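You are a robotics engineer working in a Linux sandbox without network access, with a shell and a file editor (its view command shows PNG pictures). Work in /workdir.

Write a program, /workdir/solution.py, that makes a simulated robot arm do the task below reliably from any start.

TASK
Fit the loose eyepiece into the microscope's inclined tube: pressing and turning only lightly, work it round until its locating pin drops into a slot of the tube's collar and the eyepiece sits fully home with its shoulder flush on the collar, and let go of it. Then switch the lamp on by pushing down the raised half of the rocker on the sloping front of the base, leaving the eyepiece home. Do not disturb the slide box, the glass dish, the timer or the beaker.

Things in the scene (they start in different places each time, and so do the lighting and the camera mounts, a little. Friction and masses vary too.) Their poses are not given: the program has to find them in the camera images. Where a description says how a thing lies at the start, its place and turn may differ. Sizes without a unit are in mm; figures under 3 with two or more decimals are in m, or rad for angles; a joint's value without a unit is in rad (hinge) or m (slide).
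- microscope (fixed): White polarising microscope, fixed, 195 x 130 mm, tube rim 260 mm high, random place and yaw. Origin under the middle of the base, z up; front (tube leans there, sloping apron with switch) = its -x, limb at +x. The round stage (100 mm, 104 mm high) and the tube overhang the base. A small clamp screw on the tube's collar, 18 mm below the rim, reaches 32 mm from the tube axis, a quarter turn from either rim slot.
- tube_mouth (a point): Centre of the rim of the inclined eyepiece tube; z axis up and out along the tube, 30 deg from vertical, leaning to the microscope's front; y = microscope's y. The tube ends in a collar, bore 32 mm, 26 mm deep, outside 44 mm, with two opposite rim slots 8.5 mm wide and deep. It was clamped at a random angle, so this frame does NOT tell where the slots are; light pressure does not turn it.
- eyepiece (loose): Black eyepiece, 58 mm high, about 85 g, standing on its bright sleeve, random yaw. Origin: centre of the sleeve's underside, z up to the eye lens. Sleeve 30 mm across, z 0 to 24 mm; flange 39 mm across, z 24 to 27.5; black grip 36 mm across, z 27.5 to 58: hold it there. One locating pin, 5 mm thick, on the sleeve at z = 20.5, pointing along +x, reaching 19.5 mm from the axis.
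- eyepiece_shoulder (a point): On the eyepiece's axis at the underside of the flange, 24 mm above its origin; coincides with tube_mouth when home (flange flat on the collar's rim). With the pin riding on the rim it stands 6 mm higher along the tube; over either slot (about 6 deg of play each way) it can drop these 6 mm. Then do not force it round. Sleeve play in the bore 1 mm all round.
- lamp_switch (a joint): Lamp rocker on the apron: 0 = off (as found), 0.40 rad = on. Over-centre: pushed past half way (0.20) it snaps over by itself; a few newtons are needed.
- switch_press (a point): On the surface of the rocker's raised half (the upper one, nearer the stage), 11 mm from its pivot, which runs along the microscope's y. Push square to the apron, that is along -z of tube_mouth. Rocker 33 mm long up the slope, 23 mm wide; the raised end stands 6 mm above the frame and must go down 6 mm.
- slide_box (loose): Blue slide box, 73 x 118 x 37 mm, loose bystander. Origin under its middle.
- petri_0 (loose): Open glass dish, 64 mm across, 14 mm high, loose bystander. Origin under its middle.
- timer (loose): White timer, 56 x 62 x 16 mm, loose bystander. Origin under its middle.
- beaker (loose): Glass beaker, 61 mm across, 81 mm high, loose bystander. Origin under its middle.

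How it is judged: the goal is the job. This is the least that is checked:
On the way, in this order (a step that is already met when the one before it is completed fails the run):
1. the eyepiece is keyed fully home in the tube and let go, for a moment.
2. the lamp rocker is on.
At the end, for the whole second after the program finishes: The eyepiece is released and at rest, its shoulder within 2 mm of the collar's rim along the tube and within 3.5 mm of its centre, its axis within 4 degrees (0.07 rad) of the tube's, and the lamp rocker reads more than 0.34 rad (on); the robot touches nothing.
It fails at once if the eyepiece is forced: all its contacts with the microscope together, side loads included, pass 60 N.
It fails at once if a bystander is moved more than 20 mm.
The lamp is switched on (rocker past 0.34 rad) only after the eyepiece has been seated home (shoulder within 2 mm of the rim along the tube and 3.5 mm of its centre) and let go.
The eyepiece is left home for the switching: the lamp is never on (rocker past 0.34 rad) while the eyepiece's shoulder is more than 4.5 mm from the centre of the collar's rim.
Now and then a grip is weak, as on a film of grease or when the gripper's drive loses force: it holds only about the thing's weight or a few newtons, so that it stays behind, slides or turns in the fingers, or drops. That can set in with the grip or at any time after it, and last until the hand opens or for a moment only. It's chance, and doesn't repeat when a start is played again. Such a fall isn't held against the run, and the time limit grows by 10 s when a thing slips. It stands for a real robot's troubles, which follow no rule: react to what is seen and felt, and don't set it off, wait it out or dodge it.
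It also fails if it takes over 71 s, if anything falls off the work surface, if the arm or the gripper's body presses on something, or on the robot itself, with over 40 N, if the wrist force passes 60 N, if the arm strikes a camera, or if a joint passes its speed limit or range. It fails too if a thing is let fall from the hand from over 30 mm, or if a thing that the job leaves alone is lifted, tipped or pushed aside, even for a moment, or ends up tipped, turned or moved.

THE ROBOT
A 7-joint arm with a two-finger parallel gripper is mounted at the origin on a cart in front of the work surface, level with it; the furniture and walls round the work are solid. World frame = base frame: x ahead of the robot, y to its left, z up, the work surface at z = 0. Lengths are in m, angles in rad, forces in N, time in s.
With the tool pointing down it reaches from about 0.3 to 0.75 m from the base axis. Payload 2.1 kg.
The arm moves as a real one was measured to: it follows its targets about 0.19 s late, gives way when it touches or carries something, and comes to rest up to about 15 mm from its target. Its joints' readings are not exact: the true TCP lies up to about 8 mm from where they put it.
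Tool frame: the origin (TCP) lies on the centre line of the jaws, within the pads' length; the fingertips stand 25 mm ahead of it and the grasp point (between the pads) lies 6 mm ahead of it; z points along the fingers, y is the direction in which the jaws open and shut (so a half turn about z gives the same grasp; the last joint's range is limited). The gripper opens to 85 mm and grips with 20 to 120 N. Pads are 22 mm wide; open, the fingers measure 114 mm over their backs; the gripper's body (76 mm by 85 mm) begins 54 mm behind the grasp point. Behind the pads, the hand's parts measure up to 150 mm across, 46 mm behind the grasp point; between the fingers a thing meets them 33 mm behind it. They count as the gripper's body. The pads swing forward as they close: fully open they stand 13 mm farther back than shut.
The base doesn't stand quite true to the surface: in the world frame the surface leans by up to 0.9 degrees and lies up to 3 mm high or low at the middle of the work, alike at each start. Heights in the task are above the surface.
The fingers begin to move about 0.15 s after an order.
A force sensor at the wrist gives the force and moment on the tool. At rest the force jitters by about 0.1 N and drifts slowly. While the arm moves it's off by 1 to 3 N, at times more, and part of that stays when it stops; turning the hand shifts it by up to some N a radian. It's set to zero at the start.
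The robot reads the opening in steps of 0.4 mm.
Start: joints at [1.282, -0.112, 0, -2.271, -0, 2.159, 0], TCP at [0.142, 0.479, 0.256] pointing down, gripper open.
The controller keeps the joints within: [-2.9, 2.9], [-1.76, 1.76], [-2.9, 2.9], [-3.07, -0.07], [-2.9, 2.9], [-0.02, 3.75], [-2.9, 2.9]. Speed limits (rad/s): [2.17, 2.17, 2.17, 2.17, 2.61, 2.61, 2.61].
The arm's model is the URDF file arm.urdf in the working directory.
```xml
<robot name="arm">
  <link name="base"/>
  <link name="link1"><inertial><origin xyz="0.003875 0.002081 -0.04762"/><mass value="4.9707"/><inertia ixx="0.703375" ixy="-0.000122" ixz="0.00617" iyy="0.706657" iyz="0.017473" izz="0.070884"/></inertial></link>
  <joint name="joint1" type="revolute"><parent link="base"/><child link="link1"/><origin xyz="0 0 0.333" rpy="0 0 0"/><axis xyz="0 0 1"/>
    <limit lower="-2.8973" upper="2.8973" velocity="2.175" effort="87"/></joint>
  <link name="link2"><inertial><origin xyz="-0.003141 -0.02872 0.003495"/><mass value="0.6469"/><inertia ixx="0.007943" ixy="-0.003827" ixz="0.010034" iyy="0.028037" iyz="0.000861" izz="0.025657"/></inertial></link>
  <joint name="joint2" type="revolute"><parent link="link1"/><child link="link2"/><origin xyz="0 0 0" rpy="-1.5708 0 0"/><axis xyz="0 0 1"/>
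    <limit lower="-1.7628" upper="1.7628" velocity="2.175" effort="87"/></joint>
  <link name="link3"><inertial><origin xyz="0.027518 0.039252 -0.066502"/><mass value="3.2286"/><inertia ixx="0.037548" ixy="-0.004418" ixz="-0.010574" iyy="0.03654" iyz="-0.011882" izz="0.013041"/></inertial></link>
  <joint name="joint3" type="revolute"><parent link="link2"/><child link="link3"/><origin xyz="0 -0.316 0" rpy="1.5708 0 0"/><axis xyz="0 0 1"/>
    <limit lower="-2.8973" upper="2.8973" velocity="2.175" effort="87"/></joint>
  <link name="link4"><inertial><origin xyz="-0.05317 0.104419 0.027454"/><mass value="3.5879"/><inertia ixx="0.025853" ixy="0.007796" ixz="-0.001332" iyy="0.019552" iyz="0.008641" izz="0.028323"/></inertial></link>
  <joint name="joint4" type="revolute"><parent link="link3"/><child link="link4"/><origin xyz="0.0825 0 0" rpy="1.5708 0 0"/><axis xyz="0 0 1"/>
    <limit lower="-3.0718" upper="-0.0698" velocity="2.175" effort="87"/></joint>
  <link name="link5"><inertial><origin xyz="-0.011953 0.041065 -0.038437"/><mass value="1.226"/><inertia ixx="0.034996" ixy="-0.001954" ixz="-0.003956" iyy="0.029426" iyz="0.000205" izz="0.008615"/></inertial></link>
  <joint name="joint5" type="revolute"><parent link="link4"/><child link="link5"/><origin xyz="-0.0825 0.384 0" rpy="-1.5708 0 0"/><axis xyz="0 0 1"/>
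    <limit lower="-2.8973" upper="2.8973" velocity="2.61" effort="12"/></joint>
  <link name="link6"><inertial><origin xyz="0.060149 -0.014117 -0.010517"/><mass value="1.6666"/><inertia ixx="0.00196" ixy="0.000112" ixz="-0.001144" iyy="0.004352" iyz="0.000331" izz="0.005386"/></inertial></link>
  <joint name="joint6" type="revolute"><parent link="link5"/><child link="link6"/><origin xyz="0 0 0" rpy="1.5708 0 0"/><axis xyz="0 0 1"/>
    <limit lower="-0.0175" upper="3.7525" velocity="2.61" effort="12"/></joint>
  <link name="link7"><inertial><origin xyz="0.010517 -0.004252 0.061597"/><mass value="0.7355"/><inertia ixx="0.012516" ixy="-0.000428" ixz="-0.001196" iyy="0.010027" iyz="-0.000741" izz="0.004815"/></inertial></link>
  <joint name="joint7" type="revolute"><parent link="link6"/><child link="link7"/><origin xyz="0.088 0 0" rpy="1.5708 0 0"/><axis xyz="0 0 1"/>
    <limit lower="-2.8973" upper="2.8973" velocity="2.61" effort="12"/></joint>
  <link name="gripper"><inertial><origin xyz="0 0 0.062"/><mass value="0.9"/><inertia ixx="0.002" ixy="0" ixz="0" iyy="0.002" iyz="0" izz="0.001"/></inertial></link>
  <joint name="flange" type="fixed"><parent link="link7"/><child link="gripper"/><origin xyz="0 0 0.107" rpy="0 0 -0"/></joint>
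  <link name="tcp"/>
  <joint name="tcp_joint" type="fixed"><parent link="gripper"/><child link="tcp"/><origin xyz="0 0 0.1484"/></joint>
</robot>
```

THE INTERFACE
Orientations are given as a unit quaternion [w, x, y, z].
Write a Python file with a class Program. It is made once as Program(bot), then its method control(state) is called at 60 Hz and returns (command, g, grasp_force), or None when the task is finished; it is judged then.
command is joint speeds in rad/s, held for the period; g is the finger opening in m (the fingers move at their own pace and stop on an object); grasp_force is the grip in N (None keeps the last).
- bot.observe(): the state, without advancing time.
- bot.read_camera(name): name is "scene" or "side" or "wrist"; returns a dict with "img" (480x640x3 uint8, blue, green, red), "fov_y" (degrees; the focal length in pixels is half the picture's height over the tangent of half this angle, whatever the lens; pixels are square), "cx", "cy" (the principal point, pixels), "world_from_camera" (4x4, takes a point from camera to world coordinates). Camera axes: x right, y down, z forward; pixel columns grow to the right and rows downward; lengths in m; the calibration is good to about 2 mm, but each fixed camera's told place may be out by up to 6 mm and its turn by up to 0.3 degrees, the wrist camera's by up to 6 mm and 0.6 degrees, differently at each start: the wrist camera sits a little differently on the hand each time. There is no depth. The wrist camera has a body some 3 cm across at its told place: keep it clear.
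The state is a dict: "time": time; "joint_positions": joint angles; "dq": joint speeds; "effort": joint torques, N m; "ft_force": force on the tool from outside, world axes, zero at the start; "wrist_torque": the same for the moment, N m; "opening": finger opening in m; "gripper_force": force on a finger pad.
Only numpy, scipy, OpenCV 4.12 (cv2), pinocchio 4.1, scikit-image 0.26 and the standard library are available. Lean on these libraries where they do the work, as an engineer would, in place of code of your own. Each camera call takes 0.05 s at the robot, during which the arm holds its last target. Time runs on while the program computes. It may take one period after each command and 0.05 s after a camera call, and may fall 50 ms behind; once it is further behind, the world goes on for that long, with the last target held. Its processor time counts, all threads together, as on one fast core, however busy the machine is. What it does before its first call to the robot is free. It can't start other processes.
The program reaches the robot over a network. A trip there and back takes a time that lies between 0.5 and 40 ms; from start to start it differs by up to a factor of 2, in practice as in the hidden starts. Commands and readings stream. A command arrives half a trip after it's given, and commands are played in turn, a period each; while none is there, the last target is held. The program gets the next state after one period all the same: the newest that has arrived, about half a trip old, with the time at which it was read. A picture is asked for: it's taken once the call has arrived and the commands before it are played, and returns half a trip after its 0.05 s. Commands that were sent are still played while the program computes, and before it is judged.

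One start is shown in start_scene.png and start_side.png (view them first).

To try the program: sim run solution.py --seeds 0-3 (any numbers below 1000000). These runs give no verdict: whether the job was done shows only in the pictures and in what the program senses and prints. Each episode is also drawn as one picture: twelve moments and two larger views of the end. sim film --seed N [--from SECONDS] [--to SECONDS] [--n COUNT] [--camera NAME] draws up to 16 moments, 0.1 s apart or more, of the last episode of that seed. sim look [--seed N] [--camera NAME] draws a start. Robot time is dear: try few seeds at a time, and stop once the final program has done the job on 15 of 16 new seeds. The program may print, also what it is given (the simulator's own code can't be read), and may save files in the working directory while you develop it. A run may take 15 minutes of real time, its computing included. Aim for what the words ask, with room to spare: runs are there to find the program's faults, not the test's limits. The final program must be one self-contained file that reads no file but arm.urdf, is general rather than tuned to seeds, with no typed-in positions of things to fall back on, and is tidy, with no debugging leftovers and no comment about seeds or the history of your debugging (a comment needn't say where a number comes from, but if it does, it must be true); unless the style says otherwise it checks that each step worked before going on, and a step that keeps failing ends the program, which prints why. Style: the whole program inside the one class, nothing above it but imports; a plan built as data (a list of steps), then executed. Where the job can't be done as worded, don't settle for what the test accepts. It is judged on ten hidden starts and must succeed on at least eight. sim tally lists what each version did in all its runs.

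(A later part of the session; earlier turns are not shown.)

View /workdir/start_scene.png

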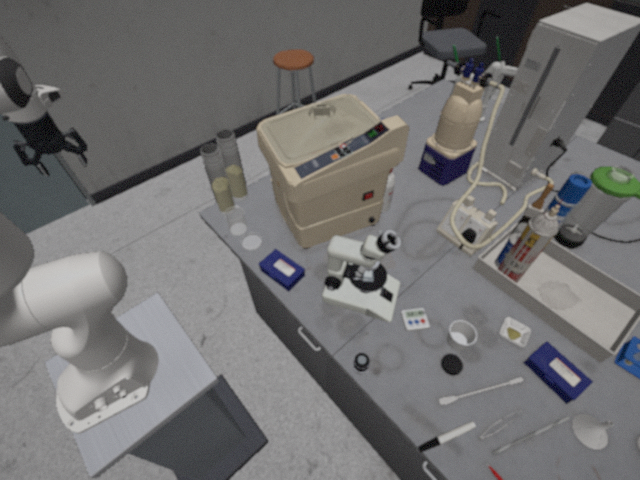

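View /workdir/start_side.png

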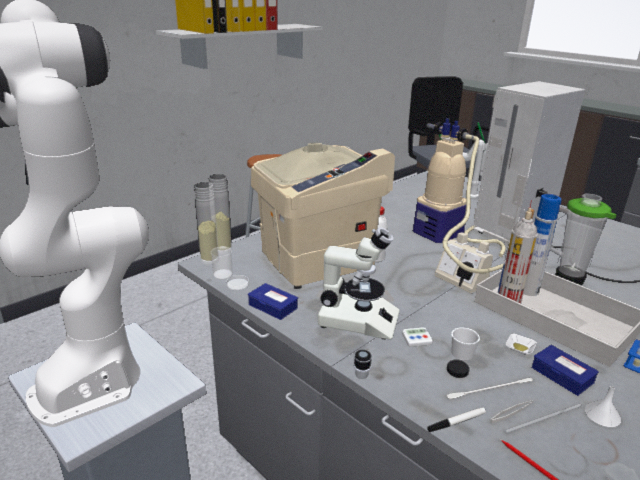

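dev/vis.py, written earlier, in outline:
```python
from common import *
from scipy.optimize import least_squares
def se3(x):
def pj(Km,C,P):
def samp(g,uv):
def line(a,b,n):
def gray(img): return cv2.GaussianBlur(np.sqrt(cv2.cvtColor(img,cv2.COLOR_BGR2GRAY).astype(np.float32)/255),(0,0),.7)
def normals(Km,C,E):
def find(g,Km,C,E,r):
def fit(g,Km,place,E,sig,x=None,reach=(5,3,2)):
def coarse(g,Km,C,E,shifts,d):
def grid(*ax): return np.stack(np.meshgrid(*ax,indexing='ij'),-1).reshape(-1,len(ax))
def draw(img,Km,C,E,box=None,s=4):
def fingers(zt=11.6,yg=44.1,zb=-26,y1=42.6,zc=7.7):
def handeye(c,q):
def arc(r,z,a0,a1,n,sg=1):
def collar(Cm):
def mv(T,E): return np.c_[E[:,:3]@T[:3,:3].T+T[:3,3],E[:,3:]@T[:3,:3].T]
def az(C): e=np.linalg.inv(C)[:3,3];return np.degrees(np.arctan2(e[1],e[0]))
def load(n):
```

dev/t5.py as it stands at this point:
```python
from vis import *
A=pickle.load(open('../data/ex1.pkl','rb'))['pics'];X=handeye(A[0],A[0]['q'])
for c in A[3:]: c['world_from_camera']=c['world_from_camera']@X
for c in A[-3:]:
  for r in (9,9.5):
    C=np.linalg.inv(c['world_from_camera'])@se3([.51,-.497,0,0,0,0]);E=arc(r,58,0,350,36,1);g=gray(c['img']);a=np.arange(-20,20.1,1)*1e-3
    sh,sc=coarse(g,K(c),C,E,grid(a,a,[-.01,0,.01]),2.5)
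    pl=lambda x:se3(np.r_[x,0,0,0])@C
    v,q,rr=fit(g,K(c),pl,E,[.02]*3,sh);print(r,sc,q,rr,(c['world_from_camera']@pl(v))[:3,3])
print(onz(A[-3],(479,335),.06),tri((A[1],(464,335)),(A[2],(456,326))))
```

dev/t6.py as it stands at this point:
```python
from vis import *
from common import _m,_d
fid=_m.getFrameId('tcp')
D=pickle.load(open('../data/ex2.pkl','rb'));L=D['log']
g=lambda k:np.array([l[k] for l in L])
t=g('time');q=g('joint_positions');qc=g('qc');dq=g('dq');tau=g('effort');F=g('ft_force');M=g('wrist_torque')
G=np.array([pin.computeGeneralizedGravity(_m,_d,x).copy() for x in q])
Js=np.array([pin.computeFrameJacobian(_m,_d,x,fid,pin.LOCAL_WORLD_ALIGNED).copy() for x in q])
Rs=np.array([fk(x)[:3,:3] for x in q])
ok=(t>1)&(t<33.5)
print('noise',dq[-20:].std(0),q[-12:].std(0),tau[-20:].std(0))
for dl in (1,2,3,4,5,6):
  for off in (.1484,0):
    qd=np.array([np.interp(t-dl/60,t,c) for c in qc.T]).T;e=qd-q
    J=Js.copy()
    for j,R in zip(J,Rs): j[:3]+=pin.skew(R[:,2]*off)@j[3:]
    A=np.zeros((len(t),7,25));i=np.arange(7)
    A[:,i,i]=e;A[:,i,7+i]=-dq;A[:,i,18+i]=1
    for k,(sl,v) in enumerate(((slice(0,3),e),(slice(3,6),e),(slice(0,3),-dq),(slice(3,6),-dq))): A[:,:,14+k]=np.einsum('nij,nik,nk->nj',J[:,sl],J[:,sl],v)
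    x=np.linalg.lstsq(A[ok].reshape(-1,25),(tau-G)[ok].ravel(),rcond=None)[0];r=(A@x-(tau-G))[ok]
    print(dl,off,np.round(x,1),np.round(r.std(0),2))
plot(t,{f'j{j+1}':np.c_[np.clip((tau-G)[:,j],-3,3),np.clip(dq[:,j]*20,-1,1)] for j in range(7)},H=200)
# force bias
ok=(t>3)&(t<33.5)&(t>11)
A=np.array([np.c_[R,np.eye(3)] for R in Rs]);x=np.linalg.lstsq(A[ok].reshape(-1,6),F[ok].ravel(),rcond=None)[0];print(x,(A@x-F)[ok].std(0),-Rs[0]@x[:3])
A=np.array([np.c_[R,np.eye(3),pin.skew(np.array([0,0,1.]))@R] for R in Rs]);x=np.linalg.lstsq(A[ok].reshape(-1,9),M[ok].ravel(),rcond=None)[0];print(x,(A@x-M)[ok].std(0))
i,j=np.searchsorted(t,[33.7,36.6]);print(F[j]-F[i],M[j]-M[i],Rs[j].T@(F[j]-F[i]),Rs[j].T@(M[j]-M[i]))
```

```bash
cd /workdir; cat > solution.py <<'E'
from collections import deque
from types import SimpleNamespace

import cv2
import numpy as np
import pinocchio as pin
from scipy import ndimage
from scipy.optimize import least_squares
from scipy.spatial.transform import Rotation


class Program:
    """Keys the eyepiece into the microscope's tube, then switches the lamp on.

    The tube may lean away from the robot, where a hand in line with it cannot reach, so the
    eyepiece is held aslant. The wrist camera finds the pin and the slots first, and the side to
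    grip from is chosen so that the arm can turn the pin over a slot.

    Frames are 4x4 matrices. `mouth` is the tube_mouth frame. An eyepiece frame has its origin
    under the sleeve and z along the axis. Shapes are written in mm, everything else in SI units.
    Steps are generators that yield once a period and return None, or the reason they failed.
    """

    DT = 1 / 60

    # The arm's servo, identified from logged motion: springs and dampers at the joints and at
    # the flange, dry friction in the joints, and a delay in periods.
    JOINT_SPRING = np.diag([40., 30, 50, 25, 35, 25, 10])
    JOINT_DAMPER = np.diag([4.6, 7.2, 6.0, 5.8, 3.5, 2.2, 1.2])
    FLANGE_SPRING = np.array([400., 400, 400, 15, 15, 15])
    FLANGE_DAMPER = np.array([37., 37, 37, 2, 2, 2])
    FRICTION = np.array([0.8, 1.15, 0.62, 0.98, 1.15, 0.62, 0.4])
    DELAY = 6
    TRAVEL_SPEED = np.array([1.4, 1.2, 1.4, 1.4, 1.8, 1.8, 1.9])

    TUBE_LEAN = np.radians(30)
    TUBE_HEIGHT = 0.260
    HOME = -0.024               # height of the sleeve's end over the rim when fully home
    RIDING = -0.018             # the same with the pin on the rim
    GRIP_SLANT = np.radians(35)
    GRIP_FORCE, LIGHT_GRIP = 45., 20.
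    WIDE, AJAR = 0.085, 0.064   # finger openings
    SEAT_FORCE, SWITCH_FORCE = 3.5, 7.
    HOVER = 0.028               # height of the sleeve's end over the rim before going in
    CLUTTER = 0.04              # height kept free for small things on the bench

    # The microscope as upright rounded prisms about the tube mouth (x towards the limb):
    # centre, half sizes, corner radius.
    SOLIDS = 1e-3 * np.array([
        [75, 0, -236, 75, 65, 24, 0], [-20, 0, -247, 27, 65, 13, 0],    # base, apron
        [40, 0, -163, 52, 52, 7, 52], [122, 0, -187, 23, 62, 23, 0],    # stage, focus knobs
        [42, 0, -88, 32, 30, 64, 25], [108, 0, -133, 48, 26, 79, 0],    # head, limb
        [8, 0, -14, 29, 29, 26, 29],                                    # collar
        [-10, 0, 20, 24, 20, 20, 20]])                                  # eyepiece, once seated

    def __init__(self, bot):
        self.bot = bot
        self.model = pin.buildModelFromUrdf("arm.urdf")
        self.data = self.model.createData()
        self.tcp_id, self.flange_id = (self.model.getFrameId(n) for n in ("tcp", "gripper"))
        self.apron = self.shift(-0.0194, 0, -0.2297)
        self.upright = self.turn("y", self.TUBE_LEAN)
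        self.rocker = self.upright @ self.apron @ self.turn("y", -self.TUBE_LEAN)
        self.grip_pose = (self.shift(0, 0, 0.046) @ self.turn("y", self.GRIP_SLANT + np.pi)
                          @ self.shift(0, 0, -0.012))

        self.state = self.ref = self.target = self.past = None
        self.opening, self.grip = self.WIDE, self.GRIP_FORCE
        self.integral, self.preload = np.zeros(7), np.zeros(3)
        self.touching = False
        self.bias_fit = [1e-2 * np.eye(3), np.zeros(3)]
        self.tare = np.zeros(3)

        self.mouth = self.slot = None   # tube frame; the slots' angle in it
        self.eyepiece = None            # its frame in the world, when not held
        self.held = None                # its frame in the tool's, when held
        self.pin_known = False          # whether the frame's x axis is along the pin
        self.seated = False
        self.task = self.execute(self.make_plan())

    # ------------------------------------------------------------------ plan

    def make_plan(self):
        """Each step with how often it may fail and the step to resume from when it does."""
        rows = [
            ("calibrate the wrist camera", self.calibrate, 2, None),
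            ("find the microscope", self.find_microscope, 2, None),
            ("find the eyepiece", self.find_eyepiece, 2, None),
            ("inspect the tube", self.inspect_tube, 2, None),
            ("find the pin", self.find_pin, 2, None),
            ("pick the eyepiece up", self.pick_up, 3, "find the pin"),
            ("carry it to the tube", self.carry, 3, None),
            ("slide it in", self.slide_in, 4, None),
            ("work it home", self.work_home, 2, None),
            ("let go", self.let_go, 2, None),
            ("switch the lamp on", self.switch_on, 3, None),
        ]
        return [SimpleNamespace(name=n, run=r, tries=t, resume=b or n) for n, r, t, b in rows]

    def execute(self, plan):
        names = [step.name for step in plan]
        index = 0
        while index < len(plan):
            step = plan[index]
            trouble = yield from step.run()
            print(f"{self.state['time']:5.1f} s  {step.name}: {trouble or 'done'}")
            if not trouble:
                index += 1
                continue
            step.tries -= 1
            if step.tries == 0:
                print(f"Giving up, cannot {step.name}: {trouble}")
                return
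            index = names.index(step.resume)

    def control(self, state):
        self.state = state
        if self.ref is None:
            self.ref = self.target = state["joint_positions"].copy()
            self.past = deque([self.ref] * (self.DELAY + 2), self.DELAY + 2)
            self.start_turn = self.fk(self.ref)[:3, :3]
        if next(self.task, "finished") == "finished":
            return None
        self.learn_force_bias()
        return self.servo(), self.opening, self.grip

    # ------------------------------------------------------------------ steps

    def calibrate(self):
        """Finds how the wrist camera sits on the hand from the outline of the open pads."""
        yield
        picture = self.bot.read_camera("wrist")
        self.told_mount = np.linalg.inv(self.tool()) @ picture["world_from_camera"]
        view = self.make_view(picture, self.told_mount)
        pad = np.vstack([self.line((-11, 49, 7.7), (-11, 44.5, 7.7), 8),
                         self.line((-4, 42.6, 11.6), (5, 42.6, 11.6), 10),
                         self.line((11, 42.6, 3), (11, 42.6, -10), 10),
                         self.line((-11, 44.1, -24), (-11, 44.1, 2), 12),
                         self.line((-11, 45, -26), (-11, 48.5, -26), 6)])
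        edges = np.vstack([pad, pad * [1, -1, 1, -1, 1, -1]])
        pads = self.scan(view, edges, self.shifted(view, np.eye(4), 0.009, 0.0008, 0.003))
        pads, match = self.fit(view, edges, pads, [0.004] * 3 + [0.005] * 3)
        if match < 0.7:
            return "the finger pads are not seen"
        self.mount = np.linalg.inv(pads) @ self.told_mount

    def find_microscope(self):
        """Places the microscope roughly by its black and white parts in the fixed cameras."""
        yield
        self.overview = views = self.fixed_views()

        def apron(ups, sides):
            return [(-19 + 0.866 * s, y, 31 + 0.5 * s) for s in ups for y in sides]

        parts = [(-1, self.ring(40, 104, 70, 290, 10) + (39, 0, 0)),
                 (-1, apron((-12, 0, 12), (-7, 7))),
                 (-0.5, [(123, -42, 74), (123, 42, 74)]), (-0.5, [(9, 0, 244)]),
                 (1, apron((-22, 0, 22), (-52, -28, 28, 52))),
                 (1, [(x, y, 42) for x in (26, 56, 86, 136) for y in (-48, 48)]),
                 (1, [(x, y, 195) for x in (70, 100, 130) for y in (-12, 12)])]
        tones = [self.tone(view, 1.5) for view in views]

        def score(shape, poses):
            return np.mean([self.tone_score(v, t, shape, poses) for v, t in zip(views, tones)], 0)

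        spots = self.bench_spots(0.01)
        stage = [(-1, self.ring(35, 104, 0, 315, 8))]
        spots = spots[np.argsort(-score(stage, spots))[:250]]
        poses = (spots[:, None] + self.grid([0], [0], np.radians(range(0, 360, 15)))).reshape(-1, 3)
        poses[:, :2] -= 0.039 * np.c_[np.cos(poses[:, 2]), np.sin(poses[:, 2])]
        for step in (0.004, 0.0015, 0):
            scores = score(parts, poses)
            x, y, yaw = best = poses[scores.argmax()]
            span = np.arange(-4, 5) * step
            poses = best + self.grid(span, span, 10 * span)
        if scores.max() < 2.6:
            return "no microscope in the pictures"
        self.mouth = (self.shift(x, y, self.TUBE_HEIGHT) @ self.turn("z", yaw)
                      @ self.turn("y", -self.TUBE_LEAN))

    def find_eyepiece(self):
        """Places the standing eyepiece roughly: a light lens in a black barrel."""
        yield
        views, self.overview = self.overview or self.fixed_views(), None
        parts = [(1, [(0, 0, 58)]), (-1, self.ring(14, 58, 0, 315, 8)),
                 (-1, [(0, 0, z) for z in (30, 36, 42)]), (1, self.ring(27, 58, -60, 180, 9))]
        spots = self.bench_spots(0.003)
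        spots = spots[self.distance(spots + (0, 0, 0.03)) > 0.015]
        found = []
        for view in views:
            tone = np.minimum(self.tone(view, 0.6), 0)
            dark = spots[self.tone_score(view, tone, parts[2:3], spots) > 0.4]
            scores = self.tone_score(view, tone, parts, dark)
            best = np.argsort(-scores)[:300]
            found.append((dark[best], scores[best]))
        (first, first_score), (second, second_score) = found
        apart = np.linalg.norm(first[:, None] - second, axis=2)
        total = (first_score[:, None] + second_score) / 2 - 5 * apart - (apart > 0.025)
        i, j = np.unravel_index(total.argmax(), total.shape)
        if total[i, j] < 1.3:
            return "no standing eyepiece in the pictures"
        self.eyepiece = self.shift(*(first[i] + second[j]) / 2)

    def inspect_tube(self):
        """Measures the tube's place, its direction and its slots with the wrist camera."""
        level = self.mouth @ self.upright
        options = [self.rate(self.viewpoint(level, np.radians(side * a), 0.6, 0.24, 0.52))
                   for side in (1, -1) for a in (120, 135, 150)]
        cost, q = min(options, key=lambda option: option[0])
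        if cost == np.inf:
            return "no reachable viewpoint"
        yield from self.travel(q, detour=0.25 if self.slot is None else 0)
        view = yield from self.look()
        collar = self.collar_edges(view, self.mouth)
        mouth = self.scan(view, collar, self.shifted(view, self.mouth, 0.024, 0.0012, 0.012))
        mouth, _ = self.fit(view, collar, mouth, [0.01] * 3 + [1e-4] * 3)
        tilt = np.radians(np.arange(-4, 4.1, 0.4))
        turns = self.poses(np.zeros(3), self.grid(tilt, tilt, np.radians([-6, -3, 0, 3, 6])))
        mouth = self.scan(view, self.base_edges(), mouth @ self.upright @ turns @ self.upright.T)
        if not self.track_tube(view, mouth, 0.03, 0.6):
            return "the collar is not seen"
        self.slot = self.slot_angle(view, np.radians(np.arange(0, 180, 0.5)))

    def find_pin(self):
        """Looks at the standing eyepiece from one side after another until the pin shows."""
        self.opening = self.WIDE
        self.pin_known = False
        unseen = np.radians(np.arange(0, 360, 5))
        sides = np.radians(np.arange(0, 360, 15))
        for attempt in range(4):
            foot = self.shift(*self.eyepiece[:3, 3])
            options = []
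            for side in sides:
                gain = np.sum(np.cos(unseen - side) > 0.2)
                if gain < 0.5 * min(len(unseen), 30):
                    continue
                poses = [self.shift(0, 0, 0.055) @ foot @ self.turn("z", side) @ self.grip_pose]
                if attempt:
                    poses += [self.viewpoint(foot @ self.shift(0, 0, 0.02), side, 0.72, far, 0.6)
                              for far in (0.26, 0.38)]
                for pose in poses:
                    cost, q = self.rate(pose)
                    options.append((cost + 0.3 * self.duration(q) - 0.15 * gain, side, q))
            cost, side, q = min(options, key=lambda option: option[0], default=(np.inf, 0, 0))
            if cost == np.inf:
                break
            yield from self.travel(q)
            view = yield from self.look()
            if self.track_standing(view, 0.025):
                if self.pin_known:
                    return None
                unseen = unseen[np.cos(unseen - side) <= 0.2]
        return "the pin does not show"

    def pick_up(self):
        """Grips from a side from which the pin can be turned over a slot, and lifts."""
        options = []
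        for side in np.radians(np.arange(0, 360, 10)):
            hand = self.turn("z", side) @ self.grip_pose
            cost, q = self.rate(self.eyepiece @ hand, fingers=False)
            if cost < np.inf:
                more, q = self.rate(self.shift(0, 0, 0.055) @ self.eyepiece @ hand, q)
                cost += more + self.choose_slot(hand)[0] + 0.3 * self.duration(q)
                options.append((cost + 0.7 * (np.cos(side) < 0.25), side, q))
        cost, side, q = min(options, key=lambda option: option[0], default=(np.inf, 0, 0))
        if cost == np.inf:
            return "no grip lets the pin reach a slot"
        hand = self.turn("z", side) @ self.grip_pose
        yield from self.travel(q)
        view = yield from self.look()
        if not self.track_standing(view, 0.012):
            return "the eyepiece is not where it was"
        self.opening = self.AJAR
        yield from self.glide(self.eyepiece @ hand, 1.0)
        yield from self.settle(0.001)
        yield from self.close_on(hand)
        yield from self.glide(self.shift(0, 0, 0.075) @ self.fk(self.ref), 0.9)
        view = yield from self.look(0.005)
        if not self.track_held(view):
            self.held, self.opening = None, self.WIDE
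            return "it stayed behind"

    def carry(self):
        """Brings the sleeve over the mouth with the pin towards a slot."""
        hand = np.linalg.inv(self.held)
        cost, self.slot, q = self.choose_slot(hand)
        if cost == np.inf:
            return "no slot can be reached with this grip"
        yield from self.travel(self.solve(self.on_axis(self.HOVER) @ hand, q))
        view = yield from self.look()
        if not self.track_held(view):
            return "the eyepiece is not in the hand"
        collar = self.collar_edges(view, self.mouth)
        mouth = self.scan(view, collar, self.shifted(view, self.mouth, 0.009, 0.0007, 0.004))
        if not self.track_tube(view, mouth, 0.01, 0.4):
            return "the collar is not seen"

    def slide_in(self):
        """Lines the sleeve up on the bore by eye and presses it in lightly."""
        for _ in range(3):
            yield from self.glide(self.on_axis(0.005) @ np.linalg.inv(self.held))
            view = yield from self.look(0.0003)
            if not self.track_held(view):
                return "the eyepiece is not in the hand"
            if not self.track_tube(view, self.mouth, 0.005, 0.3):
                return "the collar is not seen"
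            if np.hypot(*self.in_tube(view.tool @ self.held)[:2]) < 0.0004:
                break
        self.zero_force()
        yield from self.press(self.on_axis(0), self.held, self.HOME - 0.002, self.SEAT_FORCE)
        if self.in_tube(self.tool() @ self.held)[2] > self.RIDING + 0.003:
            self.unload()
            return "the sleeve caught on the rim"

    def work_home(self):
        """Turns to and fro under light pressure until the pin drops and the flange is down."""
        return None
        yield

    def let_go(self):
        """Opens the hand, draws it back and checks that the eyepiece sits flush."""
        self.eyepiece = self.tool() @ self.held
        self.unload()
        self.held, self.opening = None, self.AJAR
        yield from self.wait(0.45)
        self.touching = False
        yield from self.glide(self.mouth @ self.shift(0, 0, 0.02) @ np.linalg.inv(self.mouth)
                              @ self.fk(self.ref) @ self.shift(0, 0, -0.03), 0.8)
        view = yield from self.look()
        self.track_tube(view, self.mouth, 0.005, 0.3)
        self.eyepiece, match = self.locate_eyepiece(view, self.eyepiece, 0.008)
        x, y, z = self.in_tube(self.eyepiece)
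        if match < 0.6 or z > self.HOME + 0.0015:
            return "the eyepiece is not home"
        self.seated = True

    def switch_on(self):
        """Pushes the rocker's raised half with the shut fingertips, square to the apron."""
        self.opening = 0.
        cost, hand, q = self.choose_push()
        if cost == np.inf:
            return "the rocker cannot be reached"
        back = self.shift(0, 0, -0.07)

        def spot(height):
            return self.mouth @ self.rocker @ self.shift(0.011, 0, height)

        yield from self.travel(q)
        view = yield from self.look()
        if not self.track_rocker(view):
            return "the rocker is not seen"
        yield from self.glide(spot(0.016) @ hand, 0.9)
        yield from self.settle(0.001)
        self.zero_force()
        yield from self.press(spot(0), np.linalg.inv(hand), -0.003, self.SWITCH_FORCE)
        self.unload()
        yield from self.glide(spot(0.016) @ hand, 0.5)
        self.touching = False
        yield from self.glide(spot(0) @ hand @ back, 0.8)
        view = yield from self.look()
        if not self.track_rocker(view):
            return "the rocker is not seen"

    # ------------------------------------------------------------------ choosing poses

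    def on_axis(self, height):
        """The eyepiece frame on the tube's axis with the pin towards the chosen slot."""
        return self.mouth @ self.shift(0, 0, height) @ self.turn("z", self.slot)

    def in_tube(self, frame):
        return (np.linalg.inv(self.mouth) @ frame)[:3, 3]

    def viewpoint(self, target, side, slant, far, off_axis):
        """Tool pose whose camera sees `target` from `side`, `off_axis` from the fingers' line."""
        return (target @ self.turn("z", side) @ self.turn("y", slant) @ self.shift(0, 0, far)
                @ self.turn("y", np.pi - off_axis) @ self.shift(*-self.mount[:3, 3]))

    def choose_slot(self, hand):
        """(cost, slot angle, joints) for the better slot, the tool being at `hand` on the eyepiece."""
        options = []
        for slot in (self.slot, self.slot + np.pi):
            over = self.mouth @ self.turn("z", slot)
            cost, q = self.rate(over @ self.shift(0, 0, self.HOVER) @ hand)
            if cost < np.inf:
                cost += self.rate(over @ self.shift(0, 0, self.HOME) @ hand, q, fingers=False)[0]
            options.append((cost, slot, q))
        return min(options, key=lambda option: option[0])

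    def choose_push(self):
        """(cost, tool pose about the spot to be pushed, joints of the stand-off) for the rocker."""
        spot = self.mouth @ self.rocker @ self.shift(0.011, 0, 0)
        corners = 1e-3 * self.grid([-11, 11], [-7, 7], [24])
        options = []
        for side, slant in self.grid(np.radians(range(90, 271, 18)), np.radians([12, 24, 36, 46])):
            lean = self.turn("z", side) @ self.turn("y", slant + np.pi)
            q = self.solve(spot @ lean @ self.shift(0, 0, -0.094))
            if q is None:
                continue
            for roll in np.radians(range(0, 360, 30)):
                hand = lean @ self.turn("z", roll)
                tips = corners @ hand[:3, :3].T
                low = np.exp(-(tips[:, 2] - tips[:, 2].min()) / 0.0015)
                hand = self.shift(*-low @ tips / low.sum()) @ hand
                away = hand @ self.shift(0, 0, -0.07)
                eye = (away @ self.mount)[:3, 3]
                sight = self.moved(spot, np.outer(np.linspace(0.2, 1, 12), eye))
                if eye[2] > 0.94 * np.linalg.norm(eye) or self.distance(sight).min() < 0.012:
                    continue
                gap = self.clearance(self.hand_spheres(spot @ hand, fingers=False))
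                rolled = np.r_[q[:6], self.wrap(q[6] + roll)]
                cost = self.strain(rolled) + self.crowding(gap) + 2 * slant ** 2
                options.append((cost + 0.3 * self.duration(rolled), hand, away, rolled))
        for cost, hand, away, q in sorted(options, key=lambda option: option[0])[:20]:
            more, q = self.rate(spot @ away, q)
            if cost + more + self.rate(spot @ hand, q, fingers=False)[0] < np.inf:
                return cost, hand, q
        return np.inf, None, None

    def rate(self, pose, seed=None, fingers=True):
        """(cost, joints) of a tool pose; the cost is infinite if it is out of reach or blocked."""
        if self.clearance(self.hand_spheres(pose, fingers)) > 0.005:
            q = self.solve(pose, seed)
            if q is not None:
                return self.strain(q) + self.crowding(self.clearance(self.spheres(q, fingers))), q
        return np.inf, self.ref

    def strain(self, q):
        """Cost of a stretched elbow, of joints near their stops and of a twisted arm."""
        room = np.minimum(q - self.model.lowerPositionLimit, self.model.upperPositionLimit - q)
        if room.min() < 0.12 or q[3] > -0.8:
            return np.inf
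        return (4 * max(0, q[3] + 1.5) ** 2 + 4 * max(0, 0.5 - room.min()) ** 2
                + 0.3 * q[2] ** 2 + 0.1 * q[4] ** 2)

    @staticmethod
    def crowding(gap):
        return np.inf if gap < 0.005 else 2 * max(0, 1 - gap / 0.03) ** 2

    def hand_spheres(self, tool, fingers=True):
        """Rows of centre and radius that cover the hand, the camera and what is held."""
        half = 500 * (0.036 if self.held is not None else self.opening)
        balls = [(0, 0, -78, 48), (0, 0, -130, 48), (0, 0, -185, 60), (42, 42, -180, 35),
                 (42, -42, -180, 35), (0, 0, -255, 62), (0, 0, -315, 55),
                 (*self.mount[:3, 3] * 1e3, 24)]
        for sign in (1, -1):
            balls.append((0, sign * (40 + half / 3), -52, 22))
            if fingers:
                balls += [(0, sign * (half + 16), -18, 20), (0, sign * (half + 4), 10, 13)]
        if fingers and self.held is not None:
            balls.append((*(self.held @ (0, 0, 0.012, 1))[:3] * 1e3, 19))
        balls = 1e-3 * np.array(balls)
        return np.c_[self.moved(tool, balls[:, :3]), balls[:, 3]]

    def spheres(self, q, fingers=True):
        hand = self.hand_spheres(self.fk(q), fingers)
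        forearm = np.linspace(self.data.oMi[4].translation, self.data.oMi[6].translation, 5)
        return np.vstack([hand, np.c_[forearm, np.full(5, 0.08)]])

    def clearance(self, balls):
        room = np.minimum(self.distance(balls[:, :3]), balls[:, 2] - self.CLUTTER)
        return np.min(room - balls[:, 3])

    def distance(self, points):
        """Distance of world points from the microscope."""
        level = self.mouth @ self.upright
        solids = self.SOLIDS if self.seated else self.SOLIDS[:-1]
        local = (points - level[:3, 3]) @ level[:3, :3]
        out = np.abs(local[:, None] - solids[:, :3]) - solids[:, 3:6]
        flat = np.linalg.norm(np.maximum(out[..., :2] + solids[:, 6:], 0), axis=2) - solids[:, 6]
        return np.hypot(np.maximum(flat, 0), np.maximum(out[..., 2], 0)).min(1)

    # ------------------------------------------------------------------ moving

    def wait(self, seconds):
        for _ in range(round(seconds / self.DT)):
            yield

    def ramp(self, seconds):
        """Minimum-jerk progress from 0 to 1, one value a period."""
        u = np.linspace(0, 1, int(seconds / self.DT) + 2)[1:]
        return u ** 3 * (10 - 15 * u + 6 * u ** 2)

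    def duration(self, q):
        return 1.9 * np.max(np.abs(q - self.ref) / self.TRAVEL_SPEED)

    def travel(self, goal, detour=0.):
        """Moves in joint space, bowing the path up and inwards as far as clearance needs."""
        def lift(q):
            x, y = self.fk(q)[:2, 3] / np.hypot(*self.fk(q)[:2, 3])
            return self.ik_step(q, np.array([-0.5 * x, -0.5 * y, 1, 0, 0, 0]), 0.003)

        def curve(bow, u):
            u = u[:, None]
            ease = 3 * u * (1 - u) * bow
            return start + (goal - start) * u + ease * ((1 - u) * lifts[0] + u * lifts[1])

        start = self.ref
        lifts = lift(start), lift(goal)
        u = np.linspace(0, 1, 17)
        best = -np.inf, detour
        for bow in detour + np.array([0, 0.05, 0.1, 0.17, 0.25, 0.35]):
            gaps = np.array([self.clearance(self.spheres(q)) for q in curve(bow, u)])
            need = np.minimum(0.03, np.minimum(gaps[0] + 0.1 * u, gaps[-1] + 0.1 * (1 - u)))
            best = max(best, (np.min(gaps - need), bow))
            if best[0] > -0.003:
                break
        fastest = np.max(np.abs(np.gradient(curve(best[1], u), u, axis=0))[3:-3] / self.TRAVEL_SPEED)
        seconds = max(1.9 * fastest, 1.5 * np.sqrt(fastest), 0.3)
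        for self.ref in curve(best[1], self.ramp(seconds)):
            yield

    def glide(self, goal, seconds=None):
        """Moves the tool in a straight line."""
        start = self.fk(self.ref)
        step = np.r_[goal[:3, 3] - start[:3, 3], pin.log3(goal[:3, :3] @ start[:3, :3].T)]
        seconds = seconds or 0.2 + 3.5 * np.sqrt(np.linalg.norm(step * [1, 1, 1, 0.15, 0.15, 0.15]))
        for u in self.ramp(seconds):
            pose = self.shift(*start[:3, 3] + u * step[:3])
            pose[:3, :3] = pin.exp3(u * step[3:]) @ start[:3, :3]
            self.follow(pose)
            yield

    def follow(self, pose):
        for _ in range(2):
            self.ref = self.ref + np.clip(self.ik_step(self.ref, self.error(pose, self.ref)), -0.015, 0.015)

    def settle(self, tolerance):
        """Waits, for a second at most, until the fingertips rest at their target."""
        tip = np.array([0, 0, 0.04, 1])
        for tick in range(60):
            yield
            miss = np.linalg.norm((self.tool() - self.fk(self.ref)) @ tip)
            if tick >= self.DELAY and miss < tolerance and np.abs(self.state["dq"]).max() < 15 * tolerance + 0.01:
                return

    def close_on(self, hand):
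        self.touching, self.opening, self.grip = True, 0., self.GRIP_FORCE
        for _ in range(70):
            yield
            if self.state["gripper_force"] > 10:
                break
        yield from self.wait(0.1)
        self.touching, self.held = False, np.linalg.inv(hand)

    def press(self, frame, tip, depth, force):
        """Pushes `tip` (a frame in the tool's) down the z axis of `frame` until it gets to `depth`
        or stalls under `force`. Below the frame's origin it gives way sideways."""
        self.touching = True
        axes, into_frame, hand = frame[:3, :3], np.linalg.inv(frame), np.linalg.inv(tip)
        place = (into_frame @ self.fk(self.ref) @ tip)[:3, 3]
        heights = deque([np.inf], 15)
        load = speed = 0.
        for _ in range(300):
            felt = self.force() @ axes
            height = (into_frame @ self.tool() @ tip)[2, 3]
            heights.append(height)
            if height < depth or (load > 0.85 * force and heights[0] - height < 0.0002):
                return
            speed = min(speed + 0.1 * self.DT, 0.016)
            place[2] = max(place[2] - speed * self.DT, min(place[2], height - 0.003))
            if height < -0.003:
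                place[:2] += 0.0012 * self.DT * (felt[:2] - np.clip(felt[:2], -0.8, 0.8))
            load += (np.clip(felt[2] * (felt[2] > 0.8), 0, force) - load) * self.DT / 0.15
            self.preload = -load * axes[:, 2]
            self.follow(frame @ self.shift(*place) @ hand)
            yield

    def unload(self):
        """Stops pressing: the target goes to where the arm is."""
        self.preload = np.zeros(3)
        self.ref = self.state["joint_positions"].copy()
        self.past.extend([self.ref] * self.past.maxlen)

    def servo(self):
        """Joint speeds that put the arm's soft target where it makes the arm follow `ref`."""
        q, past = self.state["joint_positions"], self.past
        past.appendleft(self.ref)
        speed = (past[0] - past[1]) / self.DT
        acceleration = (past[0] - 2 * past[2] + past[4]) / (2 * self.DT) ** 2
        error = past[self.DELAY] - q
        slip = (past[self.DELAY] - past[self.DELAY + 1]) / self.DT - self.state["dq"]
        coming = error + 0.1 * slip

        flange, tip = self.jacobian(q, self.flange_id), self.jacobian(q, self.tcp_id)[:3]
        spring = self.JOINT_SPRING + flange.T * self.FLANGE_SPRING @ flange
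        damper = self.JOINT_DAMPER + flange.T * self.FLANGE_DAMPER @ flange
        inertia = pin.crba(self.model, self.data, q) + 0.08 * np.eye(7)
        if not self.touching:
            gain = 1 / (1 + np.sum(speed ** 2) / 0.3 ** 2)
            self.integral += gain * self.DT * (2.2 * spring @ np.clip(coming, -0.01, 0.01)
                                               + 270 * tip.T @ np.clip(tip @ coming, -0.002, 0.002))
            self.integral = np.clip(self.integral, -2 * self.FRICTION, 2 * self.FRICTION)
        torque = (inertia @ acceleration + damper @ (speed + 0.15 * slip) + self.integral
                  + 0.92 * self.FRICTION * np.tanh(speed / 0.002 + coming / 0.0004)
                  + tip.T @ self.preload)
        wanted = self.ref + 0.25 * error + np.linalg.solve(spring, torque)
        wanted = np.clip(wanted, self.model.lowerPositionLimit + 0.03, self.model.upperPositionLimit - 0.03)
        limit = 0.9 * self.model.velocityLimit
        command = np.clip((wanted - self.target) / self.DT, -limit, limit)
        self.target = self.target + command * self.DT
        return command

    def learn_force_bias(self):
        """The force sensor's offset turns with the hand; fits it while the hand is free."""
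        if not self.touching and self.held is None:
            turned = self.tool()[:3, :3] - self.start_turn
            self.bias_fit[0] += turned.T @ turned
            self.bias_fit[1] += turned.T @ self.state["ft_force"]
        self.recent = getattr(self, "recent", deque(maxlen=8))
        self.recent.append(self.force() + self.tare)

    def force(self):
        bias = (self.tool()[:3, :3] - self.start_turn) @ np.linalg.solve(*self.bias_fit)
        return self.state["ft_force"] - bias - self.tare

    def zero_force(self):
        self.tare = np.mean(self.recent, 0)

    # ------------------------------------------------------------------ kinematics

    def fk(self, q):
        pin.framesForwardKinematics(self.model, self.data, q)
        return self.data.oMf[self.tcp_id].homogeneous

    def tool(self):
        return self.fk(self.state["joint_positions"])

    def jacobian(self, q, frame):
        return pin.computeFrameJacobian(self.model, self.data, q, frame, pin.LOCAL_WORLD_ALIGNED)

    def error(self, pose, q):
        now = self.fk(q)
        return np.concatenate([pose[:3, 3] - now[:3, 3], pin.log3(pose[:3, :3] @ now[:3, :3].T)])

    def ik_step(self, q, error, damping=1e-5, drift=np.zeros(7)):
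        jacobian = self.jacobian(q, self.tcp_id)
        square = jacobian @ jacobian.T + damping * np.eye(6)
        return drift + jacobian.T @ np.linalg.solve(square, error - jacobian @ drift)

    def solve(self, pose, seed=None):
        """Joints for a tool pose, with the elbow up and the arm little twisted, or None."""
        if seed is None:
            seed = np.array([np.arctan2(pose[1, 3], pose[0, 3]), 0.3, 0, -1.7, 0, 2.2, 0])
            offset = self.fk(seed)[:3, :3].T @ pose[:3, :3]
            seed[6] = np.arctan2(offset[1, 0] - offset[0, 1], offset[0, 0] + offset[1, 1])
        q = seed.copy()
        untwist = np.array([0, 0, -0.5, 0, -0.15, 0, 0])
        for turn in range(24):
            error = self.error(pose, q)
            if turn > 8 and np.abs(error).max() < 1e-4:
                q[6] = self.wrap(q[6])
                return q
            step = self.ik_step(q, error, 1e-4, untwist * q * (turn < 8))
            q += step * min(1, 0.5 / (np.abs(step).max() + 1e-9))
            q[3] = min(q[3], -0.7)
        return None

    # ------------------------------------------------------------------ fixed cameras

    def fixed_views(self):
        pictures = [self.bot.read_camera(name) for name in ("scene", "side")]
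        return [self.make_view(picture, picture["world_from_camera"]) for picture in pictures]

    def bench_spots(self, step):
        """Points on the work surface within the arm's reach."""
        spots = self.grid(np.arange(0.3, 0.8, step), np.arange(-0.7, 0.7, step), [0])
        return spots[np.hypot(spots[:, 0], spots[:, 1]) < 0.8]

    def tone(self, view, blur):
        """-1 where the picture is black and 1 where it is white, next to the bench's grey."""
        shade = np.log(view.grey ** 2 + 0.02)
        shade -= np.median(self.sample(shade, self.project(view, self.bench_spots(0.02))[None]))
        return cv2.GaussianBlur(np.clip(shade / 0.7, -1, 0) + np.clip(shade / 0.3, 0, 1), (0, 0), blur)

    def tone_score(self, view, tone, parts, poses):
        """How well (weight, points) parts match a tone picture at each (x, y, yaw) pose."""
        points = 1e-3 * np.vstack([points for _, points in parts])
        weights = np.concatenate([np.full(len(p), weight / len(p)) for weight, p in parts])
        flat = (poses[:, :1] + 1j * poses[:, 1:2]
                + np.exp(1j * poses[:, 2:]) * (points[:, 0] + 1j * points[:, 1]))
        world = np.stack([flat.real, flat.imag, np.broadcast_to(points[:, 2], flat.shape)], -1)
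        return self.sample(tone, self.project(view, world)) @ weights

    # ------------------------------------------------------------------ wrist camera

    def look(self, tolerance=0.002):
        yield from self.settle(tolerance)
        picture = self.bot.read_camera("wrist")
        tool = picture["world_from_camera"] @ np.linalg.inv(self.told_mount)
        view = self.make_view(picture, tool @ self.mount)
        view.tool = tool
        yield
        return view

    def track_tube(self, view, guess, tilt, needed):
        """Refits `mouth` to the collar, the stage and the rocker's frame."""
        edges = np.vstack([self.collar_edges(view, guess), self.base_edges()])
        mouth, _ = self.fit(view, edges, guess, [0.005] * 3 + [tilt] * 3, (6, 3, 2))
        if self.match(view, self.collar_edges(view, mouth), mouth) < needed:
            return False
        self.mouth = mouth
        return True

    def track_rocker(self, view):
        """Refits `mouth` to the rocker's frame alone."""
        rocker, edges = self.mouth @ self.rocker, self.rocker_edges()
        rocker = self.scan(view, edges, self.shifted(view, rocker, 0.015, 0.001, 0.008))
        rocker, match = self.fit(view, edges, rocker, [0.004] * 3 + [0.002] * 3)
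        if match < 0.5:
            return False
        self.mouth = rocker @ np.linalg.inv(self.rocker)
        return True

    def track_standing(self, view, reach):
        """Refits `eyepiece`, which stands on the bench, and turns it to its pin if that shows."""
        frame, match = self.locate_eyepiece(view, self.eyepiece, reach)
        if match < 0.6:
            return False
        self.eyepiece = self.face_pin(view, frame)
        return True

    def track_held(self, view):
        """Refits `held`; False if the eyepiece is not between the fingers."""
        if self.state["opening"] < 0.025:
            return False
        frame, match = self.locate_eyepiece(view, view.tool @ self.held, 0.004)
        if match < 0.6:
            return False
        self.held = np.linalg.inv(view.tool) @ self.face_pin(view, frame)
        return True

    def locate_eyepiece(self, view, guess, reach):
        edges = self.eyepiece_edges(view, guess)
        guesses = self.shifted(view, guess, reach, 0.0006 + reach / 50, reach / 2)
        frame = self.scan(view, edges, guesses, 1.5)
        return self.fit(view, self.eyepiece_edges(view, frame), frame, [0.01] * 3 + [0.03, 0.03, 1e-6])

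    def face_pin(self, view, frame):
        """Turns an eyepiece frame about its axis to the brass pin, if enough of that shows."""
        blue, green, red = cv2.split(view.colour.astype(np.float32))
        brass = (np.minimum(red, 1.25 * green) - blue) / ((blue + green + red) / 3 + 20)
        brass = np.clip((brass - 0.45) / 0.2, -1, 1)
        eye = (np.linalg.inv(frame) @ view.pose)[:3, 3]
        if self.pin_known:
            angles = np.radians(np.arange(-30, 30.1, 0.5))
        else:
            angles = np.radians(np.arange(-180, 180, 1))
        skin = self.grid([15.5, 17, 18.5, 19.5], np.radians(range(0, 360, 30)), [1.2, 2.4])
        skin = 1e-3 * np.c_[skin[:, 0], skin[:, 2] * np.cos(skin[:, 1]), 20.5 + skin[:, 2] * np.sin(skin[:, 1])]
        points = self.moved(self.poses(np.zeros(3), np.outer(angles, (0, 0, 1))), skin)
        shows = np.ones(points.shape[:2], bool)
        for z, radius in ((0.024, 0.0195), (0.0275, 0.0195), (0.04, 0.018), (0.052, 0.018)):
            crossing = points + (eye - points) * (z - points[..., 2:]) / (eye[2] - points[..., 2:])
            shows &= np.hypot(crossing[..., 0], crossing[..., 1]) > radius
        seen = self.sample(brass, self.project(view, self.moved(frame, points)))
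        scores = ndimage.gaussian_filter1d(np.sum(seen * shows, 1) / len(skin), 1.5)
        if scores.max() < 0.12:
            return frame
        self.pin_known = True
        return frame @ self.turn("z", angles[scores.argmax()])

    def slot_angle(self, view, angles):
        """The angle at which the rim's bright face ends at both sides of both slots."""
        rim = self.grid([-21, -20, -19, -18, -17, 17, 18, 19, 20, 21], [-1, 1], [0])
        frames = self.mouth @ self.poses(np.zeros(3), np.outer(angles, (0, 0, 1)))
        face, gap = (self.sample(view.grey, self.project(view, self.moved(frames, 1e-3 * rim * (1, y, 1))))
                     for y in (5.0, 3.5))
        scores = np.mean(np.tanh((face - gap) / 0.15), 1)
        return angles[ndimage.gaussian_filter1d(scores, 2, mode="wrap").argmax()]

    # Edge models are rows of a point and a tangent; the brighter side lies to the tangent's left.

    def collar_edges(self, view, mouth):
        near = self.bearing(view, mouth)
        return np.vstack([self.arc(16, 0, near, 90, 30, -1), self.arc(16, 0, near + 180, 70, 20, -1),
                          self.arc(16, -8.5, near + 180, 60, 20, -1), self.arc(22, 0, near + 180, 80, 24, 1),
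                          self.arc(22, -8.5, near, 65, 24, 1), self.arc(22, 0, near, 60, 20, 1)])

    def rocker_edges(self):
        corners = np.array([(1, 1, 0), (1, -1, 0), (-1, -1, 0), (-1, 1, 0), (1, 1, 0)]) * (20.55, 15, 0)
        return np.vstack([self.line(0.9 * a + 0.1 * b, 0.1 * a + 0.9 * b, 12)
                          for a, b in zip(corners, corners[1:])])

    def base_edges(self):
        stage = self.upright @ self.shift(0.0401, 0, -0.1586)
        return np.vstack([self.moved_edges(self.rocker, self.rocker_edges()),
                          self.moved_edges(stage, self.arc(50.5, 0, 180, 70, 30, -1))])

    def eyepiece_edges(self, view, frame):
        near = self.bearing(view, frame)
        return np.vstack([self.arc(9.5, 58, 0, 175, 36, 1), self.arc(18.3, 50.8, near, 70, 24, 1),
                          self.arc(17.67, 52.5, near, 70, 24, -1), self.arc(17.68, 27.5, near, 70, 24, -1)])

    def scan(self, view, edges, guesses, gap=2.5):
        """The guess at which the edges show most contrast."""
        _, normals = self.outline(view, edges, guesses[len(guesses) // 2])
        pixels = self.project(view, self.moved(guesses, edges[:, :3]))
        contrast = self.sample(view.grey, pixels + gap * normals) - self.sample(view.grey, pixels - gap * normals)
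        return guesses[np.clip(contrast, -0.2, 0.2).mean(1).argmax()]

    def fit(self, view, edges, guess, spread, reaches=(5, 3, 2)):
        """(frame, share of edges matched) by robust least squares; `spread` is the prior's."""
        def place(x):
            return guess @ pin.exp6(x * spread).homogeneous

        x = np.zeros(6)
        for reach in reaches:
            pixels, normals, offsets, found = self.find_edges(view, edges, place(x), reach)
            goals = np.sum(pixels * normals, 1) + offsets

            def misfit(x):
                miss = np.sum(self.project(view, self.moved(place(x), edges[:, :3])) * normals, 1) - goals
                return np.r_[reach / 4 * np.arctan(miss[found] * 4 / reach), x]

            x = least_squares(misfit, x, method="lm", x_scale=1., max_nfev=70).x
        return place(x), self.match(view, edges, place(x))

    def match(self, view, edges, frame):
        _, _, offsets, found = self.find_edges(view, edges, frame, 2)
        return np.mean(found & (np.abs(offsets) < 1))

    def find_edges(self, view, edges, frame, reach):
        """For each edge point, the steepest rise in brightness within `reach` pixels across it."""
        pixels, normals = self.outline(view, edges, frame)
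        steps = np.arange(-reach - 1, reach + 1.1, 0.5)
        profile = self.sample(view.grey, pixels[:, None] + steps[:, None] * normals[:, None])
        rise = profile[:, 2:] - profile[:, :-2]
        peak = 1 + rise[:, 1:-1].argmax(1)
        before, top, after = (rise[np.arange(len(rise)), peak + i] for i in (-1, 0, 1))
        offsets = steps[peak + 1] + 0.25 * np.clip((before - after) / (before - 2 * top + after - 1e-9), -1, 1)
        inside = np.all((pixels > reach) & (pixels < np.array(view.grey.shape[::-1]) - reach), 1)
        return pixels, normals, offsets, inside & (top > 0.02) & (top >= np.maximum(before, after))

    def outline(self, view, edges, frame):
        pixels = self.project(view, self.moved(frame, edges[:, :3]))
        along = self.project(view, self.moved(frame, edges[:, :3] + 1e-4 * edges[:, 3:])) - pixels
        return pixels, along[:, ::-1] * (1, -1) / np.linalg.norm(along, axis=1, keepdims=True)

    def shifted(self, view, frame, reach, step, depth):
        """Copies of a frame moved across the line of sight and, in coarser steps, along it."""
        ray = frame[:3, 3] - view.pose[:3, 3]
        ray /= np.linalg.norm(ray)
        across = np.cross(view.pose[:3, 1], ray)
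        span = np.linspace(-reach, reach, 2 * round(reach / step) + 1)
        axes = np.array([across, np.cross(ray, across), ray])
        return self.poses(self.grid(span, span, [-depth, 0, depth]) @ axes, np.zeros(3)) @ frame

    @staticmethod
    def bearing(view, frame):
        """The camera's direction about a frame's z axis, in degrees."""
        x, y = (np.linalg.inv(frame) @ view.pose)[:2, 3]
        return np.degrees(np.arctan2(y, x))

    @staticmethod
    def make_view(picture, pose):
        colour = picture["img"]
        focal = colour.shape[0] / 2 / np.tan(np.radians(picture["fov_y"]) / 2)
        lens = np.array([[focal, 0, picture["cx"]], [0, focal, picture["cy"]], [0, 0, 1]])
        grey = np.sqrt(cv2.cvtColor(colour, cv2.COLOR_BGR2GRAY).astype(np.float32) / 255)
        return SimpleNamespace(colour=colour, grey=cv2.GaussianBlur(grey, (0, 0), 0.7), pose=pose,
                               matrix=lens @ np.linalg.inv(pose)[:3])

    @staticmethod
    def project(view, points):
        rays = points @ view.matrix[:, :3].T + view.matrix[:, 3]
        return rays[..., :2] / rays[..., 2:]

    @staticmethod
    def sample(image, pixels):
        chunks = np.array_split(pixels.astype(np.float32), len(pixels) // 30000 + 1)
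        return np.vstack([cv2.remap(image, chunk, None, cv2.INTER_LINEAR, borderMode=cv2.BORDER_REPLICATE)
                          for chunk in chunks])

    # ------------------------------------------------------------------ geometry

    @staticmethod
    def shift(x, y, z):
        frame = np.eye(4)
        frame[:3, 3] = x, y, z
        return frame

    @staticmethod
    def turn(axis, angle):
        frame = np.eye(4)
        frame[:3, :3] = pin.utils.rotate(axis, float(angle))
        return frame

    @staticmethod
    def poses(places, turns):
        places, turns = np.broadcast_arrays(places, turns)
        frames = np.tile(np.eye(4), (len(places), 1, 1))
        frames[:, :3, :3] = Rotation.from_rotvec(turns.copy()).as_matrix()
        frames[:, :3, 3] = places
        return frames

    @staticmethod
    def moved(frame, points):
        return points @ np.swapaxes(frame[..., :3, :3], -1, -2) + frame[..., None, :3, 3]

    def moved_edges(self, frame, edges):
        return np.c_[self.moved(frame, edges[:, :3]), edges[:, 3:] @ frame[:3, :3].T]

    @staticmethod
    def wrap(angle):
        return (angle + np.pi) % (2 * np.pi) - np.pi

    @staticmethod
    def grid(*axes):
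        return np.stack(np.meshgrid(*axes, indexing="ij"), -1).reshape(-1, len(axes))

    @staticmethod
    def ring(radius, z, first, last, count):
        angles = np.radians(np.linspace(first, last, count))
        return np.c_[radius * np.cos(angles), radius * np.sin(angles), np.full(count, z)]

    def arc(self, radius, z, middle, half, count, inward):
        """An edge round the z axis; seen from above it is brighter inside if `inward` is 1."""
        points = 1e-3 * self.ring(radius, z, middle - half, middle + half, count)
        return np.c_[points, inward * np.cross((0, 0, 1), points) / (1e-3 * radius)]

    @staticmethod
    def line(start, end, count):
        along = np.subtract(end, start)
        return np.c_[1e-3 * np.linspace(start, end, count), np.tile(along / np.linalg.norm(along), (count, 1))]
E
cat > dev/t10.py <<'E'
import os,sys;os.chdir('/workdir');sys.path.insert(0,'/workdir')
from vis import *
import time,solution
class Bot:
    def __init__(s,x): s.x=x
    def read_camera(s,n): return s.x[n]
def drain(g):
    try:
        while 1: next(g)
    except StopIteration as e: return e.value
def boot(x):
    p=solution.Program(Bot(x));p.state=x['state'];p.ref=x['state']['joint_positions'];T=[]
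    for f in (p.calibrate,p.find_microscope,p.find_eyepiece):
        t=time.process_time();r=drain(f());T.append(round(time.process_time()-t,2));assert r is None,r
    return p,T
if __name__=='__main__':
  S=starts()
  for x in S:
    p,T=boot(x);print(T,p.mouth[:3,3],np.degrees(np.arctan2(-p.mouth[0,1],p.mouth[1,1])).round(1),p.eyepiece[:2,3],(np.linalg.inv(p.told_mount)@p.mount)[:3,3]*1e3)
  p,_=boot(S[1]);print(np.allclose(pin.crba(p.model,p.data,p.ref),pin.crba(p.model,p.data,p.ref).T))
  def view(c):
    tool=c['world_from_camera']@np.linalg.inv(p.told_mount);v=p.make_view(c,tool@p.mount);v.tool=tool;return v
  A=pickle.load(open('data/ex1.pkl','rb'))['pics'][3:];B=[c for c in pickle.load(open('data/ex2.pkl','rb'))['pics'][3:] if c['name']=='wrist']
  M=Tr(.5865,-.2723,.2565)@Rz(np.radians(95))@Ry(-np.pi/6)@se3([0,0,0,.02,0,0])
  for c in A[2:5]+[B[i] for i in(5,6,7,8,10,11)]:
    v=view(c);m=p.scan(v,p.collar_edges(v,M),p.shifted(v,M,.009,.0007,.004));ok=p.track_tube(v,m,.02,.3)
    print(c['tag'],ok,p.mouth[:3,3],p.mouth[:3,2],np.degrees(p.slot_angle(v,np.radians(np.arange(0,180,.5)))))
  for c in A[7:]+B[:4]:
    v=view(c);p.eyepiece=Tr(.505,-.497,0);p.pin_known=False;t=time.process_time();ok=p.track_standing(v,.025);print(c['tag'],ok,p.pin_known,p.eyepiece[:3,3],np.degrees(np.arctan2(p.eyepiece[1,0],p.eyepiece[0,0])).round(1),round(time.process_time()-t,2))
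  p.held=np.linalg.inv(B and view(B[3]).tool)@p.eyepiece;h=p.held
  for c in B[4:10]:
    p.held=h;ok=p.track_held(view(c));print(c['tag'],ok,np.degrees(pin.log3((np.linalg.inv(h)@p.held)[:3,:3])))
E
cd dev; OPENBLAS_NUM_THREADS=1 python3 t10.py
```

```text
[0.04, 0.08, 0.12] [ 0.6151 -0.1861  0.26  ] 139.6 [ 0.471  -0.2785] [ 4.1249 -2.9365  0.1691]
[0.02, 0.06, 0.11] [ 0.5825 -0.265   0.26  ] 95.2 [ 0.5085 -0.496 ] [-2.3982 -3.9569  0.656 ]
[0.02, 0.06, 0.12] [ 0.567  -0.2598  0.26  ] 122.3 [ 0.477 -0.367] [-0.4529 -0.8402  2.3279]
[0.02, 0.06, 0.13] [ 0.6116 -0.2147  0.26  ] 107.3 [ 0.4275 -0.4135] [-1.5186  4.2007 -1.4467]
[0.02, 0.06, 0.14] [ 0.5616 -0.2562  0.26  ] 102.1 [ 0.4545 -0.34  ] [-0.5135 -4.5993 -2.0766]
[0.02, 0.06, 0.12] [ 0.6086 -0.2452  0.26  ] 98.7 [ 0.4215 -0.394 ] [ 0.119   1.9724 -4.2739]
[0.02, 0.06, 0.12] [ 0.4961 -0.2592  0.26  ] 111.0 [ 0.5925 -0.376 ] [-1.9638 -1.8213  4.0152]
[0.04, 0.07, 0.16] [ 0.5916 -0.2062  0.26  ] 104.1 [ 0.501  -0.3385] [ 2.1412 -0.4678  1.1292]
[0.03, 0.08, 0.18] [ 0.5976 -0.1901  0.26  ] 130.4 [ 0.5535 -0.4405] [ 2.4545 -2.2205  0.6802]
[0.04, 0.08, 0.17] [ 0.6316 -0.2451  0.26  ] 129.6 [ 0.438 -0.418] [-2.0883 -1.478   1.6348]
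[0.04, 0.09, 0.16] [ 0.6176 -0.2647  0.26  ] 99.6 [ 0.5805 -0.3925] [ 3.5813 -3.3721 -3.7864]
[0.04, 0.08, 0.17] [ 0.5475 -0.243   0.26  ] 96.9 [ 0.5385 -0.4   ] [-0.9994 -4.4169 -3.282 ]
[0.03, 0.07, 0.16] [ 0.5446 -0.2542  0.26  ] 104.1 [ 0.435 -0.481] [0.031  0.3805 3.9457]
[0.04, 0.08, 0.17] [ 0.6141 -0.2137  0.26  ] 105.9 [ 0.459 -0.424] [-2.5166 -1.9775  2.6236]
[0.04, 0.09, 0.17] [ 0.5875 -0.219   0.26  ] 96.9 [ 0.4335 -0.4795] [ 5.0678 -0.0299  3.5475]
[0.04, 0.08, 0.16] [ 0.6291 -0.2351  0.26  ] 137.3 [ 0.5025 -0.4045] [-1.7477 -3.4839  0.2464]
True
pre_w True [ 0.5864 -0.2732  0.2556] [ 0.066  -0.4878  0.8704] 53.5
pre2_w True [ 0.5861 -0.2733  0.2559] [ 0.0665 -0.4879  0.8704] 54.0
pre3_w True [ 0.5861 -0.2733  0.2554] [ 0.0659 -0.4892  0.8697] 53.5
hover True [ 0.5872 -0.2721  0.2584] [ 0.0569 -0.4993  0.8646] 54.0
cone True [ 0.5849 -0.2708  0.256 ] [ 0.0743 -0.4973  0.8644] 53.5
cone True [ 0.5876 -0.2742  0.2597] [ 0.0529 -0.4898  0.8702] 53.5
near True [ 0.5874 -0.2717  0.2585] [ 0.0563 -0.499   0.8648] 54.0
open True [ 0.5879 -0.2716  0.2584] [ 0.0563 -0.4981  0.8653] 54.0
open True [ 0.5871 -0.2721  0.2581] [ 0.0574 -0.4995  0.8644] 53.5
e1_w True False [ 0.5087 -0.5038  0.0028] -0.0 0.15
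e2_w True False [ 0.5107 -0.5026  0.0017] -0.0 0.13
e3_w True False [ 0.5105 -0.502   0.0024] -0.0 0.14
e1 True True [ 0.5142 -0.5     0.0026] 90.0 0.13
e2 True True [ 0.5148 -0.4998  0.0025] 91.0 0.13
e3 True True [ 0.5148 -0.5     0.0021] 92.0 0.13
close True True [ 0.5135 -0.5042  0.0023] 90.0 0.13
lift True [0.0441 0.0286 0.    ]
hover True [ 0.0168  0.08   -0.    ]
cone True [ 0.     -0.0403  0.5   ]
cone True [-0.0548  0.1239  0.    ]
near True [0.0209 0.0988 0.    ]
in True [ 0.2391 -0.0128 -0.    ]
```

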